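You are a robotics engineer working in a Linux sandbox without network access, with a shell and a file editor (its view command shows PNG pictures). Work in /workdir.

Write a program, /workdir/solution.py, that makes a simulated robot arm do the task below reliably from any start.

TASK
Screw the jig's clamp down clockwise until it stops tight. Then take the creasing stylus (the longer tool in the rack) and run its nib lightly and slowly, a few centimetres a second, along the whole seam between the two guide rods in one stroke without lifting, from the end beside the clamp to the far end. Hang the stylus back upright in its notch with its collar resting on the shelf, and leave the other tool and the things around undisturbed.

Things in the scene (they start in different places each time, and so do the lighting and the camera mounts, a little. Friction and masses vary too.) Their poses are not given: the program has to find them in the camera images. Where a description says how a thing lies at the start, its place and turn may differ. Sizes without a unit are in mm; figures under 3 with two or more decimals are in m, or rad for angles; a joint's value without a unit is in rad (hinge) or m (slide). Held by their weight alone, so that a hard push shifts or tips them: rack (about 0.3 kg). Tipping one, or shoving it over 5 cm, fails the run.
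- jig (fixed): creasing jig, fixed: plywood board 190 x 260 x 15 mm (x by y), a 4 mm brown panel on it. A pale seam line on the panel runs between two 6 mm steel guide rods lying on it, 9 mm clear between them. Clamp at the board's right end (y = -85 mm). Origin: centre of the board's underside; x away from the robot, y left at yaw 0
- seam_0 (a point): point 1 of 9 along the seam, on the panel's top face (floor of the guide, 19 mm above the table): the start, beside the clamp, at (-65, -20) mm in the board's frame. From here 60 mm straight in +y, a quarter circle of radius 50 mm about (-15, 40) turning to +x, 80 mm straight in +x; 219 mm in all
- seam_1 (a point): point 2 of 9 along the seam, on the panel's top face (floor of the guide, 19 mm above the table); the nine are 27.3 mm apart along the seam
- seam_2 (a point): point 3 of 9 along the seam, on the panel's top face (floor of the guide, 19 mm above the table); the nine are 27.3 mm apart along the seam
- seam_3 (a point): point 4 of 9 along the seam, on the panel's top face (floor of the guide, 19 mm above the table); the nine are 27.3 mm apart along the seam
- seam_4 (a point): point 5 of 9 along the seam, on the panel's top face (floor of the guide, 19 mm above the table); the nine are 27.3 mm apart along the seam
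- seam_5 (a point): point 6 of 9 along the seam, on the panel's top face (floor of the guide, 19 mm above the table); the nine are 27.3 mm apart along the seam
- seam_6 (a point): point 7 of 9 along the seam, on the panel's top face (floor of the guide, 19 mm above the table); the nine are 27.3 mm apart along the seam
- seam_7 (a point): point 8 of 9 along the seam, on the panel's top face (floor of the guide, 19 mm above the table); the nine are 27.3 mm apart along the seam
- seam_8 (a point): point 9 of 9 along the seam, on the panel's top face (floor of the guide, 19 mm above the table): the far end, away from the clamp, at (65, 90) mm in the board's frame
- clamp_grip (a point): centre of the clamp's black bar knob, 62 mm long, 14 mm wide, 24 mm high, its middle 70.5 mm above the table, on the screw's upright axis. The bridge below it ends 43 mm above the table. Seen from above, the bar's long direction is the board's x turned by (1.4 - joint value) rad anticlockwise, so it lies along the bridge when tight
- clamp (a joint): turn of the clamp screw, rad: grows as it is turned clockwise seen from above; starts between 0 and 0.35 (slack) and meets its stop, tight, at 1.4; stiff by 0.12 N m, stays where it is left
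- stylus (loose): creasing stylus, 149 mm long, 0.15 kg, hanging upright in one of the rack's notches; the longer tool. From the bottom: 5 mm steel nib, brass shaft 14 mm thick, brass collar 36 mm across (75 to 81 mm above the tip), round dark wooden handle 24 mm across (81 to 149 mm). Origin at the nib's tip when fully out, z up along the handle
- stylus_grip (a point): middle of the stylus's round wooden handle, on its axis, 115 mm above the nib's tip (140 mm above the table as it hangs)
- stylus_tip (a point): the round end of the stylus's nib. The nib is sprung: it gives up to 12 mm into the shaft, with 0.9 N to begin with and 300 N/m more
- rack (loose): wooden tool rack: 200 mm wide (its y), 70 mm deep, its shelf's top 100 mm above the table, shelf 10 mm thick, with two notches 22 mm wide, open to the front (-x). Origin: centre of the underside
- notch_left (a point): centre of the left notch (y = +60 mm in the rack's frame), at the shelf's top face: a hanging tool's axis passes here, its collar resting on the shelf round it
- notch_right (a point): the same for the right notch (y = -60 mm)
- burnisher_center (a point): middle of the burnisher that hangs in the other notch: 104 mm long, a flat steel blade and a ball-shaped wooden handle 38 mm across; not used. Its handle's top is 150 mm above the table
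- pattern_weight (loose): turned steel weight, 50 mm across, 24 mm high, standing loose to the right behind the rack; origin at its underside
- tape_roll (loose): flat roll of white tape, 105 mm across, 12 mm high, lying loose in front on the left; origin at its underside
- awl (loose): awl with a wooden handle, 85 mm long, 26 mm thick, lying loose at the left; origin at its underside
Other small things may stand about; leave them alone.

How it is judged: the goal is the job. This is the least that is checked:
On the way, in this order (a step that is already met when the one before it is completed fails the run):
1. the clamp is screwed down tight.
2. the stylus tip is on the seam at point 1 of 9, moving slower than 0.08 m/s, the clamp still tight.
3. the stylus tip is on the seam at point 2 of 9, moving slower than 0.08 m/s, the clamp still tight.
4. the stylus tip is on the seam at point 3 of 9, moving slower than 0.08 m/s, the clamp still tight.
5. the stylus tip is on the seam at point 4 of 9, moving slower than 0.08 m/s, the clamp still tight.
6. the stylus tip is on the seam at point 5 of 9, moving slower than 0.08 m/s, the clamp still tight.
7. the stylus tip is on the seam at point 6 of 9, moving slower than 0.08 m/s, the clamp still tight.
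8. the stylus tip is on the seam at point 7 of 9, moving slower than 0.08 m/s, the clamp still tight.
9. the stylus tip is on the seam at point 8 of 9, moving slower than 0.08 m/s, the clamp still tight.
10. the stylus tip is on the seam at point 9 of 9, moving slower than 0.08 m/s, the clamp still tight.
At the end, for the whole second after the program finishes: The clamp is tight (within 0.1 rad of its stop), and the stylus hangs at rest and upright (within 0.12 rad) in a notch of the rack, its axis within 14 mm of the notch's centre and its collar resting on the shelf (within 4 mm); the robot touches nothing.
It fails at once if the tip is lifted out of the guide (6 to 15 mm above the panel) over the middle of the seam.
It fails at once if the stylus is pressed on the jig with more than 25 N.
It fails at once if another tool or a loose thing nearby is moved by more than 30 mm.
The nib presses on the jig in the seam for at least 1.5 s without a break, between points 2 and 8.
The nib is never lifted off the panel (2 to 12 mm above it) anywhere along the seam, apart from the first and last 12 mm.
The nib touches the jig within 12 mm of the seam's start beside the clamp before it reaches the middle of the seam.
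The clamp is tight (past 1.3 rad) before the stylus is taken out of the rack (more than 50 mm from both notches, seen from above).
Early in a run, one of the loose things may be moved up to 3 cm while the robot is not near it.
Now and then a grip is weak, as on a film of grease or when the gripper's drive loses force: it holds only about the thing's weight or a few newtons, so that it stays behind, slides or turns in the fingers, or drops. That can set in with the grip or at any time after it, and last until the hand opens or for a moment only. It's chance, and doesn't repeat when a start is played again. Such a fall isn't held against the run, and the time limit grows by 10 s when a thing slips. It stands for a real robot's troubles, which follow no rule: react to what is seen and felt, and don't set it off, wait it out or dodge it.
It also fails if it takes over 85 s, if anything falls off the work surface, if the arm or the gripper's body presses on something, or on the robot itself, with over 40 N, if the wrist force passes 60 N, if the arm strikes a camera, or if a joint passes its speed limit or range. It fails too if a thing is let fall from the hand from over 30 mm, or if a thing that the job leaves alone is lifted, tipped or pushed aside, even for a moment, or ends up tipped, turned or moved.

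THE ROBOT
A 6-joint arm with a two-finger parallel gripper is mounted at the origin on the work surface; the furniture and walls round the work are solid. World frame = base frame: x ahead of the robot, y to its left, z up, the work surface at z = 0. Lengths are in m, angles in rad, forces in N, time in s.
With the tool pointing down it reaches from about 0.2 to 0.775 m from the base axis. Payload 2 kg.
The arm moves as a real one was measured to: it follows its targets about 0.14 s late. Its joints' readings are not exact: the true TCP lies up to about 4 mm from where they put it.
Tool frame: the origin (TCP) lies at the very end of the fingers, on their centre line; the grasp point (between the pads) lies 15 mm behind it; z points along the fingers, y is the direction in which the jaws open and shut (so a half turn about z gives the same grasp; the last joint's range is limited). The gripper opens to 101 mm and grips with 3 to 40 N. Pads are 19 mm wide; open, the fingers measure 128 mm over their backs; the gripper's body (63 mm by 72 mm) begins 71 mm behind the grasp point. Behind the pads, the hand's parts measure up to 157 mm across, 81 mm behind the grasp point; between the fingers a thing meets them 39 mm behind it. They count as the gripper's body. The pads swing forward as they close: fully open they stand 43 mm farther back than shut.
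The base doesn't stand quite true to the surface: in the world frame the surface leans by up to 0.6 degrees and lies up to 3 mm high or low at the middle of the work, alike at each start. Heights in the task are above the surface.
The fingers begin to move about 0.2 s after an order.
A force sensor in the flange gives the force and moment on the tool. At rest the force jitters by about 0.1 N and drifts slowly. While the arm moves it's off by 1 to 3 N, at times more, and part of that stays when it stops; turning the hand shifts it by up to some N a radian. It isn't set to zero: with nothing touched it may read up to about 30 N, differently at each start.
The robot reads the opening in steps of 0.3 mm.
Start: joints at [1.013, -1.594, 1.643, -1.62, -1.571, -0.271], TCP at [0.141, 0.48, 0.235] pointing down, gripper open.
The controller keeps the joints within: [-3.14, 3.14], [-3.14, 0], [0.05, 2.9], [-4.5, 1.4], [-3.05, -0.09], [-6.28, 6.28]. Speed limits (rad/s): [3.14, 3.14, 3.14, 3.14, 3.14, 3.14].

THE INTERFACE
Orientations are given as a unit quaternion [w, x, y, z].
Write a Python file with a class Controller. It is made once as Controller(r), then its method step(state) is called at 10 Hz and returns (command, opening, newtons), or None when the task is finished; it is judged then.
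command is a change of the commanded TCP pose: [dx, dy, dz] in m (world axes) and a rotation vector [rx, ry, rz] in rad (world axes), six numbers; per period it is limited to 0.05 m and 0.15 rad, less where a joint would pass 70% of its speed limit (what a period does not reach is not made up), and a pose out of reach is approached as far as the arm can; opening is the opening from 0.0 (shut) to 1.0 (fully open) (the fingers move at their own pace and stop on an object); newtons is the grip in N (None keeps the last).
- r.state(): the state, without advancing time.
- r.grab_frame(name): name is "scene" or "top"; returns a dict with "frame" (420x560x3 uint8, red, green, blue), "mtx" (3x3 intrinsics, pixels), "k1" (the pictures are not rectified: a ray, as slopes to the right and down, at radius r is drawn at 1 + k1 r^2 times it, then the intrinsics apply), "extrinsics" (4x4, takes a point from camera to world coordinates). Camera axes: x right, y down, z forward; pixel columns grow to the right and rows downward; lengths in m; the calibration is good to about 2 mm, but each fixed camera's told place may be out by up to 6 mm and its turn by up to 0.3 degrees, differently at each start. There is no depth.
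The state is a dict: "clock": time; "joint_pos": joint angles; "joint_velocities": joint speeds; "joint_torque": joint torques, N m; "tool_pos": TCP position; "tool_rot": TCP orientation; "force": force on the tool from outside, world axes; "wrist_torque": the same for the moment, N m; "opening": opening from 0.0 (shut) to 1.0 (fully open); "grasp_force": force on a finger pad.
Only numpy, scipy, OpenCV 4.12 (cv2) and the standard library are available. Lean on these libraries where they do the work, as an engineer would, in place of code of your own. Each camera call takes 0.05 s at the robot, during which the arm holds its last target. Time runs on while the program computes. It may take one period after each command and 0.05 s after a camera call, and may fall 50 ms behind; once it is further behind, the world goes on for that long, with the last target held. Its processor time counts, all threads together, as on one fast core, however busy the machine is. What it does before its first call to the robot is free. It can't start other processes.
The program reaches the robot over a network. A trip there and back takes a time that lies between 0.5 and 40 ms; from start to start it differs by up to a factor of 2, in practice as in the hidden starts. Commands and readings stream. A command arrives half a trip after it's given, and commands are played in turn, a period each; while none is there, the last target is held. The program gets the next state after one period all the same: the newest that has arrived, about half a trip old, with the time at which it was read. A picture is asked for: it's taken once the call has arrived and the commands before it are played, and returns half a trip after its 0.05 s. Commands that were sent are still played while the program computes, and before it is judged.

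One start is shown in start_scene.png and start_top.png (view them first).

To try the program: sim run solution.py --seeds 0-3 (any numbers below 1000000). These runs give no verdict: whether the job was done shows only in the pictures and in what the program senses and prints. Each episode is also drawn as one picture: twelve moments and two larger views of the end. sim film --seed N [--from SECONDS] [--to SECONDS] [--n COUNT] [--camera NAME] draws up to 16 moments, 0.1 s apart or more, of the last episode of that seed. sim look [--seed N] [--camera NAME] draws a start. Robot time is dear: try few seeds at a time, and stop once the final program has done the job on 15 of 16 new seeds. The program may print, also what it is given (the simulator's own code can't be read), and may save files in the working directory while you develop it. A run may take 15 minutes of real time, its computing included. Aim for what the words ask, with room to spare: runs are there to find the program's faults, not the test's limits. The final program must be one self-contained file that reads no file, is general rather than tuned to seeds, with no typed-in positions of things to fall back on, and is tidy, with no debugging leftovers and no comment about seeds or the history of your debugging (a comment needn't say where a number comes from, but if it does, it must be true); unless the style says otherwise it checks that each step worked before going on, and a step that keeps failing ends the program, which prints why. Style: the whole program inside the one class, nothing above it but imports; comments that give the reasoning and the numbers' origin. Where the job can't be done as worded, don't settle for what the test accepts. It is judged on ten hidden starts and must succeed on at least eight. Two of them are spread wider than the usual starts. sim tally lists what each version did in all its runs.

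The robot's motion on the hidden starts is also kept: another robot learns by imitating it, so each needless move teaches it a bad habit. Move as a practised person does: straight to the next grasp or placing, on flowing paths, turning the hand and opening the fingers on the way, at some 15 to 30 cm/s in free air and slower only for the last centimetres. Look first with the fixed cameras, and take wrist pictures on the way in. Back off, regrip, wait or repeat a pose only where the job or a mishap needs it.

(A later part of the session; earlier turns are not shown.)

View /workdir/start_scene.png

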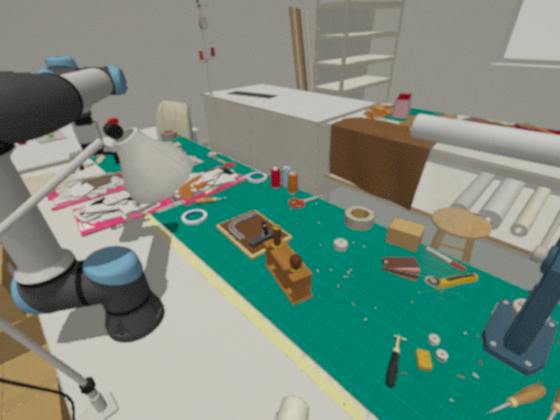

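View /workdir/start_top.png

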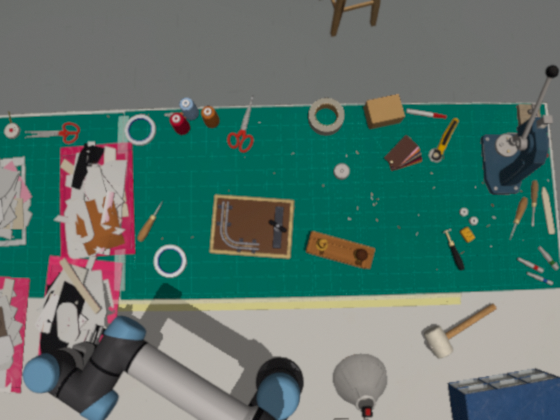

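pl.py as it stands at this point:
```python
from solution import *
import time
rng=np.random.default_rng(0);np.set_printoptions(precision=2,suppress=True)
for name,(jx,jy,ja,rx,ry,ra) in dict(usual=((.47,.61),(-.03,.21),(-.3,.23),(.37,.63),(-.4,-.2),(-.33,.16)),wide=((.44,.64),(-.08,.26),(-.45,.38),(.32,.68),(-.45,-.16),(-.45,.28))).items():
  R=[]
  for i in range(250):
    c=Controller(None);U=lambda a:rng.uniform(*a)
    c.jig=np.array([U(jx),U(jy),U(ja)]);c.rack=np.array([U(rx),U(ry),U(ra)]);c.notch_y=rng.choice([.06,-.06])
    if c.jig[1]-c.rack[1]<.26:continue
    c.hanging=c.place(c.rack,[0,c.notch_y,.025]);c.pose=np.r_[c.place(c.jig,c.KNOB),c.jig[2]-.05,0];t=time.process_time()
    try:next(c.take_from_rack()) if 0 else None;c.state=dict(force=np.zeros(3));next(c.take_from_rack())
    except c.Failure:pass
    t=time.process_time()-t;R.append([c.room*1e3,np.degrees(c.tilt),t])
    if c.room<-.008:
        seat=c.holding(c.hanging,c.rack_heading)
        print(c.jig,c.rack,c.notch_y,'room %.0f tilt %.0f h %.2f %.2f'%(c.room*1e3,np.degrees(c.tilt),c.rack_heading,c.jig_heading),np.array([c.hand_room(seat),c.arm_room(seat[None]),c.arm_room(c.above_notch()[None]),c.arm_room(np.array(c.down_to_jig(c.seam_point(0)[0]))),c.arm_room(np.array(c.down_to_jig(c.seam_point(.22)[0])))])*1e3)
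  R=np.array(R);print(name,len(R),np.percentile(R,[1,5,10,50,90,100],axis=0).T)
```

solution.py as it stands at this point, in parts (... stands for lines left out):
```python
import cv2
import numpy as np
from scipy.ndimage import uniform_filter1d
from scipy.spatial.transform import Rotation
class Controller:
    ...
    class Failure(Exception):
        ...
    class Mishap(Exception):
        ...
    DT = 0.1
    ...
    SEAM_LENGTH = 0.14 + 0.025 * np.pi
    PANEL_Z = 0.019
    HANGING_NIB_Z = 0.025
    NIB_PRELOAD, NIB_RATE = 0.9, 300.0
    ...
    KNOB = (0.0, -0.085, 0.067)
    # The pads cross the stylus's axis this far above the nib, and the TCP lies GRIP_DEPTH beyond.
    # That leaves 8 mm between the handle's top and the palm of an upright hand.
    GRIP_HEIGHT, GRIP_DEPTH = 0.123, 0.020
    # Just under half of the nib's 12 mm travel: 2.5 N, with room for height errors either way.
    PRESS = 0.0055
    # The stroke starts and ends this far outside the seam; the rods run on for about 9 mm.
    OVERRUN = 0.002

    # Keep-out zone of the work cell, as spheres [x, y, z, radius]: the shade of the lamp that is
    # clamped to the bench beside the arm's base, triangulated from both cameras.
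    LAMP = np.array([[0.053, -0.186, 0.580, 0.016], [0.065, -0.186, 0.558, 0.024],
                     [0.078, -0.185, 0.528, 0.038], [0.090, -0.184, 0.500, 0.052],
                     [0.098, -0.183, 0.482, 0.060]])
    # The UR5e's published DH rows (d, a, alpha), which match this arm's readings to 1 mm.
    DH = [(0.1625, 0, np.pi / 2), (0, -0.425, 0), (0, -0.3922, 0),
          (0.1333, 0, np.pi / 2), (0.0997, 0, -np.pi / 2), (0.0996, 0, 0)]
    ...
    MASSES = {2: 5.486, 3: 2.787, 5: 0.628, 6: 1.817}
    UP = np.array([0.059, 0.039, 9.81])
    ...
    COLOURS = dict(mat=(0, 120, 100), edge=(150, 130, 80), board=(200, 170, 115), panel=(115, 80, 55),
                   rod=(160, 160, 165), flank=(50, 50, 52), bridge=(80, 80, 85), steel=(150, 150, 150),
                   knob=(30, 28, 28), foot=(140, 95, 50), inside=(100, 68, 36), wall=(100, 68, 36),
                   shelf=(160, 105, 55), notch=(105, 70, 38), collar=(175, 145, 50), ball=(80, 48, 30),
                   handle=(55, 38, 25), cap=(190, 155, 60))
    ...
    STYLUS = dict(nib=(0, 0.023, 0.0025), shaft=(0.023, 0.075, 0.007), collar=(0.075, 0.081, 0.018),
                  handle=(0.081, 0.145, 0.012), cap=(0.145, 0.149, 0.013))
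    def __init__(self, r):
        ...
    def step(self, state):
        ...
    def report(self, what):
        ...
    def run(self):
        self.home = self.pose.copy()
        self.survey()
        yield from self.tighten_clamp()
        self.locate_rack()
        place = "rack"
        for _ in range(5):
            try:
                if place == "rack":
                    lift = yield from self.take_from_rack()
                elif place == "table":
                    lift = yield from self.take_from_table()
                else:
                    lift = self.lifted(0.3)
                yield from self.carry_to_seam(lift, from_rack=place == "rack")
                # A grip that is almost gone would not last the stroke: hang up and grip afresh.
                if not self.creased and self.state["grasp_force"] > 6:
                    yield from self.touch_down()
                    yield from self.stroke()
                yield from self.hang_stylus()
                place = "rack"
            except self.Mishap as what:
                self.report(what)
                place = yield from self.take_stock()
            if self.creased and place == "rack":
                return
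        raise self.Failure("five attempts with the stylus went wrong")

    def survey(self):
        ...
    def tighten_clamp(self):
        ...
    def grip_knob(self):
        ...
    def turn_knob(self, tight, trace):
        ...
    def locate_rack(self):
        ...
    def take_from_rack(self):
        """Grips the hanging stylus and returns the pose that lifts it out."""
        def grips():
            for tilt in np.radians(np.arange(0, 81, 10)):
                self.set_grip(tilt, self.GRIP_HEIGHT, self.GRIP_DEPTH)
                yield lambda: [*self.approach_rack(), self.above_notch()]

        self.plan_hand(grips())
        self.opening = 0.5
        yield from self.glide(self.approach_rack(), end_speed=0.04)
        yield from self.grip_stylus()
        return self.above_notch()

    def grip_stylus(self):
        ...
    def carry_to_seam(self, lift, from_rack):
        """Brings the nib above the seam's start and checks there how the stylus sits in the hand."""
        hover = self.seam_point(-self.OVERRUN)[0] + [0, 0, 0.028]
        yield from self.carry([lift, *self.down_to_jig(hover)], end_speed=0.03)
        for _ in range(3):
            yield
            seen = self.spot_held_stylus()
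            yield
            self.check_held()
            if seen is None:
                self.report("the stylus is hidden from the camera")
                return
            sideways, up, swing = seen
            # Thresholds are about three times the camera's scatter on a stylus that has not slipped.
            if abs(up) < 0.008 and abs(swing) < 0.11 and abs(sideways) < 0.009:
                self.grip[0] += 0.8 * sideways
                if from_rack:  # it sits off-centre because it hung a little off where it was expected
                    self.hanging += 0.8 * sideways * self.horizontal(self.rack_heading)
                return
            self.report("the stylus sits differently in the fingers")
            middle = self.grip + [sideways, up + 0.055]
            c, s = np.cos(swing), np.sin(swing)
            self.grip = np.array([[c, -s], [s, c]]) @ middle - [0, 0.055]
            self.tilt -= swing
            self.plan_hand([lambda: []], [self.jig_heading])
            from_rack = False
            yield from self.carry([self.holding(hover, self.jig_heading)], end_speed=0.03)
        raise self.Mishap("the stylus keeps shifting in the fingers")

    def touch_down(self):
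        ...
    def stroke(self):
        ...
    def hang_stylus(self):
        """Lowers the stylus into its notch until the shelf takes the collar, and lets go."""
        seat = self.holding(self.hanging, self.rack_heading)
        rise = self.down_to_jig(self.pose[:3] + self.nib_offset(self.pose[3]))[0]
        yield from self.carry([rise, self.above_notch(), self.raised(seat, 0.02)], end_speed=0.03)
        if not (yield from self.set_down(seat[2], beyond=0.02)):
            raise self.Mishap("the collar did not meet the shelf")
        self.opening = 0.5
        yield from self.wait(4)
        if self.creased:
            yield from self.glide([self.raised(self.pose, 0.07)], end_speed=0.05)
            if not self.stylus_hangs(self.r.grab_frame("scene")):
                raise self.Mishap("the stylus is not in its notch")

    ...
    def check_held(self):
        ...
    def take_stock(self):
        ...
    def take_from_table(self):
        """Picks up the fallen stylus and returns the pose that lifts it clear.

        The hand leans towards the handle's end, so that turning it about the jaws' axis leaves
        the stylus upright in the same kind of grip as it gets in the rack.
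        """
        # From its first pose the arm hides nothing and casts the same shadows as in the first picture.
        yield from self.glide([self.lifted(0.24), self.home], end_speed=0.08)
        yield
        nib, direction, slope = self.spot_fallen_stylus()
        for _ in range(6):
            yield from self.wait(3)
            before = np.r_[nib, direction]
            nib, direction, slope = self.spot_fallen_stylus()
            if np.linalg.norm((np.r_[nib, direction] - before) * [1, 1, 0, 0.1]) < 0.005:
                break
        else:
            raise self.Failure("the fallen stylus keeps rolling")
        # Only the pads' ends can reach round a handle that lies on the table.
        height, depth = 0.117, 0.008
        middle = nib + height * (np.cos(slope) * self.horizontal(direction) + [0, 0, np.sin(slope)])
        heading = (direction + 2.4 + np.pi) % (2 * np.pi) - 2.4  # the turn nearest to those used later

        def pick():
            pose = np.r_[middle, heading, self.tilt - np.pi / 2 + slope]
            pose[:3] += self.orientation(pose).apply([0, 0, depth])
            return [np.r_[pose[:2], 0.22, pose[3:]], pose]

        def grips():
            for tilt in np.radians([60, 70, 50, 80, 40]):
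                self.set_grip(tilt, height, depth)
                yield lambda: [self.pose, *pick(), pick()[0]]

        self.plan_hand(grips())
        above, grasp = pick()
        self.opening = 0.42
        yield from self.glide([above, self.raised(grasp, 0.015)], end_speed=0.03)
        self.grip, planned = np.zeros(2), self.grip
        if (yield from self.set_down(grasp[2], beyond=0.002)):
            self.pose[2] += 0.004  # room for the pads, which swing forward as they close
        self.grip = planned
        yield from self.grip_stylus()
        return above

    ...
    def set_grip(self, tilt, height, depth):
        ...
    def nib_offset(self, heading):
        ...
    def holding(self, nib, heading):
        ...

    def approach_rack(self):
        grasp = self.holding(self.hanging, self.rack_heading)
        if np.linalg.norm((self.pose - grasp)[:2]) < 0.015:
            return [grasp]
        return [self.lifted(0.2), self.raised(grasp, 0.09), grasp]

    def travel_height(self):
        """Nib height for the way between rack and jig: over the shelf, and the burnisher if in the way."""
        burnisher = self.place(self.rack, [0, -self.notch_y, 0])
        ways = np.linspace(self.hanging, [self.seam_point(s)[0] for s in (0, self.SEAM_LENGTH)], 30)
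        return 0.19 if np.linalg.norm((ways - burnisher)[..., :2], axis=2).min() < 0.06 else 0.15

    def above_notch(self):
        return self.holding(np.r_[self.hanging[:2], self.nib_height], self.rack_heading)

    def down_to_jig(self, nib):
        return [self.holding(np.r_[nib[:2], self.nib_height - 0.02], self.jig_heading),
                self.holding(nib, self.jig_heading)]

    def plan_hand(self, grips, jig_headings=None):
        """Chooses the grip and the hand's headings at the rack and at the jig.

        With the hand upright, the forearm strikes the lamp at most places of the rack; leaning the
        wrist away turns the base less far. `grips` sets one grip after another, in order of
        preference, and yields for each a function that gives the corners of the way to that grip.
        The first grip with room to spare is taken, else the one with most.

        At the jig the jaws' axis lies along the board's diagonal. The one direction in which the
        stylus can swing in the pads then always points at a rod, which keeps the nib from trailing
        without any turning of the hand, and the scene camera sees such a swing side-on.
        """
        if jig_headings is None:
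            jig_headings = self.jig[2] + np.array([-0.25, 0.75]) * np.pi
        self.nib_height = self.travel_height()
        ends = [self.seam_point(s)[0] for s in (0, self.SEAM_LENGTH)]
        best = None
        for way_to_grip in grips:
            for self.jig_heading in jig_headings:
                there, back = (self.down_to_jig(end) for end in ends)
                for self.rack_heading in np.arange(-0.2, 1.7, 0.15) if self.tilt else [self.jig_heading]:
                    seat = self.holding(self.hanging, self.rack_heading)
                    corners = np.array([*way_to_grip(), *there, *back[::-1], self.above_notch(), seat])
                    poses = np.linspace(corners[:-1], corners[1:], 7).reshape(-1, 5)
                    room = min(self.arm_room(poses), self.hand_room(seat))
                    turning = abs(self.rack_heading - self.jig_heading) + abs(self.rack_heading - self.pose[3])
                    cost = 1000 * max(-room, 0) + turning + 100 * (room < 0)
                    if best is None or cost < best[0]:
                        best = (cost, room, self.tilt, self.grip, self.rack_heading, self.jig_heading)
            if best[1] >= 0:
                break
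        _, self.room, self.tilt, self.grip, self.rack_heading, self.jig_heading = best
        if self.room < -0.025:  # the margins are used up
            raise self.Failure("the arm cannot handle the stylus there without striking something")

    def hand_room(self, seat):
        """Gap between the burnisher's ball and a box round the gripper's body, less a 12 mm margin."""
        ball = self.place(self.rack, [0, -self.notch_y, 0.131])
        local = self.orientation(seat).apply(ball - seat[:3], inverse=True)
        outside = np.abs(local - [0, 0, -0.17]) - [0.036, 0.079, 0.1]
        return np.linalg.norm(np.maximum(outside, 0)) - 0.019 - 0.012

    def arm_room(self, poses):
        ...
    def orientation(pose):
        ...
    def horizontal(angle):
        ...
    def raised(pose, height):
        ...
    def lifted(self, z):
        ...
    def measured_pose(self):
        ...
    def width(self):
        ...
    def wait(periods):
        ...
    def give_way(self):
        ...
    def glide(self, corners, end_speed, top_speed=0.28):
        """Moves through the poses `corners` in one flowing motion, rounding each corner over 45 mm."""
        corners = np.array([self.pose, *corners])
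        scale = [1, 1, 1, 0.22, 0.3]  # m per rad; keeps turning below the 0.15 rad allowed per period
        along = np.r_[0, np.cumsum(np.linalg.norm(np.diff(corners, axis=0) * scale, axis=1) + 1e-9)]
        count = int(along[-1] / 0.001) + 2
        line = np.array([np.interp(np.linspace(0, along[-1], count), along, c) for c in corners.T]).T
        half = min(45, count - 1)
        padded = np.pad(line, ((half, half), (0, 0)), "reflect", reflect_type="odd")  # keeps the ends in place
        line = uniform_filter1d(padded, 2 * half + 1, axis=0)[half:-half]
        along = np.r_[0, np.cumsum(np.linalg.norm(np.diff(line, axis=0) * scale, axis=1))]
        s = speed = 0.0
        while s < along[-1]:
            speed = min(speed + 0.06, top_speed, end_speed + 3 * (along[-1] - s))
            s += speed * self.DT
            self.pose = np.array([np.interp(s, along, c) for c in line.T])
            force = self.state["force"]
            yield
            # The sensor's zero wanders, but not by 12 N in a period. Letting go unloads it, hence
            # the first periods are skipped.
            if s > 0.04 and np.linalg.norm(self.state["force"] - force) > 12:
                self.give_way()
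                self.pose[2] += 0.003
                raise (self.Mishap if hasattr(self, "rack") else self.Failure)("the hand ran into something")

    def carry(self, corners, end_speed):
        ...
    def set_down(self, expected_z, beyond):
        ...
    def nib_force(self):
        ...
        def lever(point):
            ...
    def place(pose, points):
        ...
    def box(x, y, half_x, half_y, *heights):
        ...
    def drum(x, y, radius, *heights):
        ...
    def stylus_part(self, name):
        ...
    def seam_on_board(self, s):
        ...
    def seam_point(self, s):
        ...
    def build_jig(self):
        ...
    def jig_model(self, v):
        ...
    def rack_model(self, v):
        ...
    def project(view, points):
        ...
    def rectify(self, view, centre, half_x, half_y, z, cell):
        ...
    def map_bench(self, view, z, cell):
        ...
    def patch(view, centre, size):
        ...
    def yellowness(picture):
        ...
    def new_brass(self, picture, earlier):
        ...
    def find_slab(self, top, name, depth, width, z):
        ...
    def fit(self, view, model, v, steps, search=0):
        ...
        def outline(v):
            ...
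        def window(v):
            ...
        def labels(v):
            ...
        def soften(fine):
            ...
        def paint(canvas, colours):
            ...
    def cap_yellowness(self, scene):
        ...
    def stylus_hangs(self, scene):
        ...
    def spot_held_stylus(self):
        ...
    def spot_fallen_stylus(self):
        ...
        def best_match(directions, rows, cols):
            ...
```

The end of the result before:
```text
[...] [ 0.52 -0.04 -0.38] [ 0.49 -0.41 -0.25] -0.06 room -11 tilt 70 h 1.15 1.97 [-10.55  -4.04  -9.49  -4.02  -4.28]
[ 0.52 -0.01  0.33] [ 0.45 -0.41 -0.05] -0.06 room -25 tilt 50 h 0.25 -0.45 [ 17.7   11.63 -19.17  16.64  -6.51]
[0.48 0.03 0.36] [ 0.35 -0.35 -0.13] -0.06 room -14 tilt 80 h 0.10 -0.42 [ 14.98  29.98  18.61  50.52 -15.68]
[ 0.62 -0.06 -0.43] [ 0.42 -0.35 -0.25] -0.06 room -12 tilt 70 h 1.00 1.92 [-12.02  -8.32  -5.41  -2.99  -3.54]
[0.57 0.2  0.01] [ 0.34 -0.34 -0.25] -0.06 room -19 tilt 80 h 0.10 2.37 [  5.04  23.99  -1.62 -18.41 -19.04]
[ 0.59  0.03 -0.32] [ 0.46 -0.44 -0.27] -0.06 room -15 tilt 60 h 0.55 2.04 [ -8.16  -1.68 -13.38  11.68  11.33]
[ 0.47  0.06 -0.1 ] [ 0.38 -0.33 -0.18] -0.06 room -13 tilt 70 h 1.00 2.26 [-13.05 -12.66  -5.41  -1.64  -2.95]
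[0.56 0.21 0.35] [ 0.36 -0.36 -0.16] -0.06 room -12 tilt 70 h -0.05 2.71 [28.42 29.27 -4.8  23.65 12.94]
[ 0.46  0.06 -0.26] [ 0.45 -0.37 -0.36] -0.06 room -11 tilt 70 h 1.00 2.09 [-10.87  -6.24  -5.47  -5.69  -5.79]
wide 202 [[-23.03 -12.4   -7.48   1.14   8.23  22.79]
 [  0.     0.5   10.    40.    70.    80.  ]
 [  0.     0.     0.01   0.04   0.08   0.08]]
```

```bash
cd /workdir; python3 - <<'E'
s=open('solution.py').read()
a=s.index("    def travel_height");b=s.index("    def plan_hand")
s=s[:a]+'''    def above_notch(self):
        return self.holding(np.r_[self.hanging[:2], self.TRAVEL_Z], self.rack_heading)

    def past_burnisher(self):
        """A corner behind the burnisher, if that hangs between the stylus's notch and the jig."""
        burnisher = self.place(self.rack, [0, -self.notch_y, 0])
        ways = np.linspace(self.hanging, self.seam_ends(), 30)
        if np.linalg.norm((ways - burnisher)[..., :2], axis=2).min() > 0.06:
            return []
        return [self.holding(self.place(self.rack, [0.075, -self.notch_y, self.TRAVEL_Z]), self.rack_heading)]

    def seam_ends(self):
        return [self.seam_point(s)[0] for s in (0, self.SEAM_LENGTH)]

    def down_to_jig(self, nib):
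        return [self.holding(np.r_[nib[:2], self.TRAVEL_Z - 0.02], self.jig_heading),
                self.holding(nib, self.jig_heading)]

'''+s[b:]
s=s.replace("        self.nib_height = self.travel_height()\n        ends = [self.seam_point(s)[0] for s in (0, self.SEAM_LENGTH)]\n","")
s=s.replace("for end in ends)","for end in self.seam_ends())")
s=s.replace("*back[::-1], self.above_notch(), seat])","*back[::-1], *self.past_burnisher(),\n                                        self.above_notch(), seat])")
s=s.replace("[*self.approach_rack(), self.above_notch()]","[*self.approach_rack(), self.above_notch(), *self.past_burnisher()]")
s=s.replace("        return self.above_notch()\n","        return [self.above_notch(), *self.past_burnisher()]\n").replace("returns the pose that lifts it out","returns the corners of its way out")
s=s.replace("lift = self.lifted(0.3)","lift = [self.lifted(0.3)]").replace("        return above\n","        return [above]\n").replace("returns the pose that lifts it clear","returns the corners of its way up")
s=s.replace("self.carry([lift, *self","self.carry([*lift, *self")
s=s.replace("self.carry([rise, self.above_notch(), self.raised(seat, 0.02)], end_speed=0.03)","self.carry([rise, *self.past_burnisher(), self.above_notch(), self.raised(seat, 0.02)],\n                              end_speed=0.03)")
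s=s.replace("    OVERRUN = 0.002\n","    OVERRUN = 0.002\n    # The nib's height when carried: clear of the 100 mm shelf even on a rounded corner.\n    TRAVEL_Z = 0.15\n")
s=s.replace('''        outside = np.abs(local - [0, 0, -0.17]) - [0.036, 0.079, 0.1]
        return np.linalg.norm(np.maximum(outside, 0)) - 0.019 - 0.012''','''        outside = np.abs(local - [[0, 0, -0.09], [0, 0, -0.2]]) - [[0.025, 0.079, 0.035], [0.038, 0.038, 0.115]]
        return np.linalg.norm(np.maximum(outside, 0), axis=1).min() - 0.019 - 0.012''').replace("and a box round the gripper's body, less","and boxes round the knuckles and the body, less")
open('solution.py','w').write(s)
E
OMP_NUM_THREADS=1 python3 pl.py
```

```text
[0.51 0.03 0.17] [ 0.43 -0.38 -0.19] -0.06 room -10 tilt 70 h 0.55 2.53 [-10.     8.86  -6.73  -5.43  17.42]
[0.55 0.12 0.17] [ 0.41 -0.37 -0.27] -0.06 room -10 tilt 70 h 0.40 2.53 [-8.7  13.26 -2.63 18.87  9.29]
[ 0.55 -0.    0.05] [ 0.37 -0.36 -0.12] -0.06 room -17 tilt 70 h 0.25 2.41 [  2.25   4.62 -11.12  29.99  15.71]
[0.55 0.02 0.02] [ 0.37 -0.38 -0.25] -0.06 room -19 tilt 70 h 0.25 2.38 [ -2.66   1.7  -14.34  21.78  10.82]
[ 0.5  -0.02  0.02] [ 0.41 -0.39  0.08] -0.06 room -13 tilt 70 h 0.55 2.38 [ -1.54   4.89 -11.04  12.62  12.49]
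[ 0.51 -0.02  0.07] [ 0.4  -0.39 -0.01] -0.06 room -16 tilt 70 h 0.40 2.43 [ 0.96 13.97 -2.26  1.19 17.94]
[ 0.54  0.15 -0.04] [ 0.4  -0.39 -0.16] -0.06 room -10 tilt 70 h 0.40 2.32 [-4.95  8.12 -8.37 -3.1  -3.67]
usual 225 [[-15.27  -5.63   0.01   1.38   5.65  11.74]
 [  0.    10.    10.    30.    60.    70.  ]
 [  0.     0.01   0.01   0.04   0.09   0.12]]
[ 0.5   0.12 -0.16] [ 0.36 -0.37  0.15] -0.06 room -19 tilt 70 h 0.25 -0.94 [18.74  8.42 -7.16 11.03 38.89]
[ 0.47  0.2  -0.18] [ 0.49 -0.44 -0.34] -0.06 room -14 tilt 70 h 0.85 2.18 [-13.7   -3.37 -14.02  -1.36  -4.05]
[ 0.49 -0.04  0.2 ] [ 0.4  -0.4  -0.03] -0.06 room -28 tilt 60 h 0.25 -0.59 [ 8.54  2.29 -4.81 -2.49 17.78]
[ 0.48 -0.02  0.34] [ 0.39 -0.32 -0.33] -0.06 room -10 tilt 60 h 1.15 -0.44 [ 5.46 -9.56 -3.58 10.9  28.2 ]
[ 0.5   0.02 -0.07] [ 0.43 -0.4  -0.31] -0.06 room -14 tilt 70 h 0.55 2.29 [ -9.02   1.28 -14.39   7.9    2.24]
[ 0.49  0.17 -0.02] [ 0.34 -0.42 -0.25] -0.06 room -24 tilt 80 h 0.25 -0.81 [-4.38 15.39 -3.98 36.96 18.89]
[ 0.53  0.01 -0.01] [ 0.44 -0.36 -0.31] -0.06 room -9 tilt 70 h 0.70 2.35 [-5.37 -0.08 -8.88 18.38  8.27]
[0.48 0.02 0.26] [ 0.5  -0.42  0.08] -0.06 room -16 tilt 50 h 0.70 -0.52 [  6.74  -2.85 -11.64  11.17  51.91]
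[0.61 0.21 0.03] [ 0.37 -0.32 -0.4 ] -0.06 room -11 tilt 60 h 1.00 2.39 [  4.87 -10.73  -5.97  14.93  13.47]
[ 0.52 -0.04 -0.38] [ 0.49 -0.41 -0.25] -0.06 room -13 tilt 70 h 1.15 1.97 [-12.55  -4.04 -10.39  -4.02  -4.28]
[ 0.63 -0.03  0.21] [ 0.48 -0.38 -0.43] -0.06 room -10 tilt 60 h 1.00 2.57 [ 5.1  -9.87 -6.78 41.43 40.41]
[ 0.52 -0.01  0.33] [ 0.45 -0.41 -0.05] -0.06 room -25 tilt 50 h 0.40 -0.45 [  5.61  -9.1  -13.31  15.75  13.04]
[0.48 0.03 0.36] [ 0.35 -0.35 -0.13] -0.06 room -13 tilt 80 h 0.25 -0.42 [ 1.47 20.75 -3.28 59.91 -2.6 ]
[ 0.62 -0.06 -0.43] [ 0.42 -0.35 -0.25] -0.06 room -10 tilt 70 h 0.85 1.92 [-9.33 -7.2  -4.98 -2.99 -3.54]
[0.57 0.2  0.01] [ 0.34 -0.34 -0.25] -0.06 room -19 tilt 80 h 0.10 2.37 [  2.78  23.99  -0.07 -18.41 -19.04]
[ 0.59  0.03 -0.32] [ 0.46 -0.44 -0.27] -0.06 room -15 tilt 70 h 0.70 2.04 [ -6.12   1.72 -14.52  -4.47  -4.56]
[ 0.47  0.06 -0.1 ] [ 0.38 -0.33 -0.18] -0.06 room -11 tilt 70 h 0.70 2.26 [ -8.35 -10.82  -7.04  -1.64  -2.95]
[0.56 0.21 0.35] [ 0.36 -0.36 -0.16] -0.06 room -14 tilt 70 h 0.10 2.71 [ 7.97 10.12 -4.22 23.65 12.94]
[ 0.46  0.06 -0.26] [ 0.45 -0.37 -0.36] -0.06 room -10 tilt 70 h 0.70 2.09 [-6.35  0.98 -9.91 -5.69 -5.79]
wide 202 [[-23.49 -13.15  -7.12   1.23   7.52  22.79]
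 [  0.     0.5   10.    40.    70.    80.  ]
 [  0.     0.     0.01   0.06   0.12   0.13]]
```

```bash
cd /workdir; python3 - <<'E'
s=open('solution.py').read()
a=s.index("    def above_notch");b=s.index("    def plan_hand")
s=s[:a]+'''    def seam_ends(self):
        return [self.seam_point(s)[0] for s in (0, self.SEAM_LENGTH)]

    def travel_height(self):
        """The carried nib's height: over the 100 mm shelf, and the 150 mm burnisher if that is in the way."""
        burnisher = self.place(self.rack, [0, -self.notch_y, 0])
        ways = np.linspace(self.hanging, self.seam_ends(), 30)
        return 0.18 if np.linalg.norm((ways - burnisher)[..., :2], axis=2).min() < 0.06 else 0.15

    def above_notch(self):
        return self.holding(np.r_[self.hanging[:2], self.travel_z], self.rack_heading)

    def down_to_jig(self, nib):
        return [self.holding(np.r_[nib[:2], self.travel_z - 0.02], self.jig_heading),
                self.holding(nib, self.jig_heading)]

'''+s[b:]
s=s.replace("        best = None\n        for way","        self.travel_z = self.travel_height()\n        best = None\n        for way")
s=s.replace("*back[::-1], *self.past_burnisher(),\n                                        self.above_notch(), seat])","*back[::-1], self.above_notch(), seat])")
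s=s.replace("self.above_notch(), *self.past_burnisher()]","self.above_notch()]").replace("return [self.above_notch()]","return self.above_notch()").replace("returns the corners of its way out","returns the pose that lifts it out")
s=s.replace("lift = [self.lifted(0.3)]","lift = self.lifted(0.3)").replace("        return [above]\n","        return above\n").replace("returns the corners of its way up","returns the pose that lifts it clear")
s=s.replace("self.carry([*lift, *self","self.carry([lift, *self")
s=s.replace("self.carry([rise, *self.past_burnisher(), self.above_notch(), self.raised(seat, 0.02)],\n                              end_speed=0.03)","self.carry([rise, self.above_notch(), self.raised(seat, 0.02)], end_speed=0.03)")
s=s.replace("    # The nib's height when carried: clear of the 100 mm shelf even on a rounded corner.\n    TRAVEL_Z = 0.15\n","")
s=s.replace("- 0.019 - 0.012","- 0.019 - 0.02").replace("less a 12 mm margin","less a 20 mm margin")
s=s.replace("np.arange(-0.2, 1.7, 0.15)","np.arange(-0.2, 1.5, 0.1)")
s=s.replace("        scale = [1, 1, 1, 0.22, 0.3]  # m per rad; keeps turning below the 0.15 rad allowed per period\n","""        # Metres per radian. They keep turning under the 0.15 rad allowed per period, and the wrist's
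        # joints, which a change of heading drives up to tan(tilt) times as fast, under 2 rad/s.
        scale = [1, 1, 1, max(0.22, 0.14 * np.tan(abs(corners[:, 4]).max())), 0.3]
""")
open('solution.py','w').write(s)
E
OMP_NUM_THREADS=1 python3 pl.py | grep -A2 -E '^(usual|wide)'; cat solution.py wrap.py | sed 's/PROBE=False/PROBE=True/' > dev.py; sim run dev.py --seeds 101,103,108-111 | grep -v drawn
```

```text
usual 225 [[-15.42  -5.58  -1.46   0.93   5.13  11.15]
 [  0.    10.    10.    30.    60.    70.  ]
 [  0.     0.01   0.02   0.04   0.11   0.13]]
--
wide 202 [[-21.67 -13.69  -6.17   0.82   6.69  22.79]
 [  0.     0.5   10.    40.    70.    80.  ]
 [  0.     0.     0.02   0.06   0.11   0.12]]
seed 101: ran (32.45 s, 0.33 s of it while the program computed)
  peaks (forces smoothed over 0.04 s; joint_speed as a share of its limit): {'wrist_N': 13.8, 'joint_speed': 0.4}
  printed:
    1799215320_4977.pk [0.498 0.097 0.173 1.352] [ 0.389 -0.406  0.099] 0.06
    plan t5.8 tilt 60 rack 1.00 jig 2.53 room 0 knob-top [-0.191 -0.669]
    held [-4.991  2.119 -0.025]
    contact tip z 10.7 [-0.211  0.042  2.924] tare [ 0.166 -0.08  -1.417] g 36.1
    walls [ 3.739 -3.861] centre -0.06081702615059288
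    end off [ 2.656  0.463 -8.843] Fz 2.5..3.5 side 1.6
    set down True 0.2
    cap 0.22/0.23
    0.5:0/101 3.8:6/16 3.9:29/13 6.0:0/27 9.5:36/22 30.2:0/33
seed 103: ran (31.07 s, 0.29 s of it while the program computed)
  peaks (forces smoothed over 0.04 s; joint_speed as a share of its limit): {'wrist_N': 32.17, 'joint_speed': 0.32}
  printed:
    1799215320_4987.pk [0.499 0.156 0.217 1.335] [ 0.472 -0.34  -0.02 ] 0.06
    plan t6.2 tilt 30 rack 0.90 jig -0.57 room 0 knob-top [ -0.042 -13.881]
    held [-1.038 -3.978  0.05 ]
    contact tip z 17.6 [-0.085 -0.203  3.152] tare [-0.021  0.058 -1.747] g 43.7
    walls [ 1.799 -4.253] centre -1.2274450683633116
    end off [ 2.633  0.58  -2.534] Fz 3.0..3.1 side 0.9
    set down True 5.9
    cap 0.23/0.23
    0.5:0/101 3.7:6/18 4.0:28/13 6.0:32/13 6.1:36/13 6.2:41/13 6.4:0/18 9.5:36/23 9.8:11/24 9.9:43/22 28.6:47/22 28.8:0/32
seed 108: ran (29.96 s, 0.26 s of it while the program computed)
  peaks (forces smoothed over 0.04 s; joint_speed as a share of its limit): {'wrist_N': 20.13, 'joint_speed': 0.31}
  printed:
    1799215323_5724.pk [ 0.572  0.113 -0.088  1.28 ] [ 0.446 -0.246  0.095] 0.06
    plan t5.9 tilt 20 rack -0.20 jig -0.87 room 1 knob-top [1.466 3.362]
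    held [ -1.629 -13.077  -0.025]
    11.4 s: the stylus sits differently in the fingers.
    plan t11.4 tilt 21 rack -0.10 jig -0.87 room 2 knob-top [1.466 3.362]
    held [-0.157 -1.744  0.025]
    contact tip z 12.4 [-0.23  -0.015  1.898] tare [-0.048 -0.018 -1.275] g 43.7
    walls [ 1.797 -4.815] centre -1.5087236702976412
    end off [ 2.686 -0.237 -7.871] Fz 2.2..2.3 side 0.8
    set down True 0.6
    cap 0.21/0.22
    0.5:0/101 3.8:6/16 3.9:29/13 5.9:35/13 6.0:0/19 8.6:35/23 8.8:12/23 8.9:43/22 27.7:0/33
seed 109: ran (33.63 s, 0.28 s of it while the program computed)
  peaks (forces smoothed over 0.04 s; joint_speed as a share of its limit): {'wrist_N': 14.9, 'joint_speed': 0.36}
  printed:
    1799215323_5906.pk [ 0.591  0.078 -0.099  1.32 ] [ 0.476 -0.368 -0.09 ] -0.06
    plan t6.0 tilt 60 rack 0.90 jig 2.26 room -4 knob-top [5.337 8.508]
    held [-2.845  2.915  0.025]
    contact tip z 11.0 [-0.631  0.229  3.115] tare [ 0.282 -0.244 -2.04 ] g 36.3
    walls [ 4.344 -3.244] centre 0.5498241192245389
    end off [ 2.683 -0.265 -9.028] Fz 2.6..3.3 side 1.5
    set down True 0.2
    cap 0.19/0.20
    0.4:0/101 3.9:6/16 4.0:29/13 5.9:33/13 6.0:36/13 6.3:0/25 10.0:36/22 31.3:0/32
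seed 110: ran (34.98 s, 0.33 s of it while the program computed)
  peaks (forces smoothed over 0.04 s; joint_speed as a share of its limit): {'wrist_N': 16.93, 'joint_speed': 0.4}
  printed:
    1799215357_5310.pk [0.531 0.182 0.003 1.143] [ 0.45  -0.329  0.008] -0.06
    plan t6.0 tilt 60 rack 1.00 jig 2.36 room -0 knob-top [12.806  0.094]
    held [-1.346  0.606  0.025]
    contact tip z 10.9 [-0.668  0.093  3.022] tare [ 0.294 -0.117 -1.975] g 26.0
    walls [ 5.099 -5.127] centre -0.014161812612580472
    end off [ 1.032  0.668 -9.296] Fz 2.3..2.9 side 2.4
    set down True -0.8
    cap 0.20/0.20
    0.5:0/101 3.5:4/25 4.2:30/13 6.0:35/13 6.3:0/32 10.2:36/22 10.4:30/23 10.5:26/23 21.0:40/22 32.7:0/33
seed 111: ran (31.05 s, 0.28 s of it while the program computed)
  peaks (forces smoothed over 0.04 s; joint_speed as a share of its limit): {'wrist_N': 8.76, 'joint_speed': 0.38}
  printed:
    1799215358_5267.pk [ 0.527  0.049 -0.18   1.193] [ 0.516 -0.303 -0.164] 0.06
    plan t5.9 tilt 10 rack 1.00 jig 2.18 room 1 knob-top [1.853 4.374]
    held [-0.774 -4.016  0.   ]
    contact tip z 12.9 [-0.386  0.026  2.832] tare [ 0.129 -0.077 -2.176] g 35.6
    walls [ 4.886 -4.977] centre -0.04530868827226121
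    end off [ 2.624 -0.467 -7.352] Fz 2.6..3.0 side 1.9
    set down True -0.5
    cap 0.22/0.22
    0.5:0/101 3.9:6/14 4.0:27/13 5.8:32/13 5.9:37/13 6.1:0/18 8.9:35/23 28.7:0/32
6 run
```

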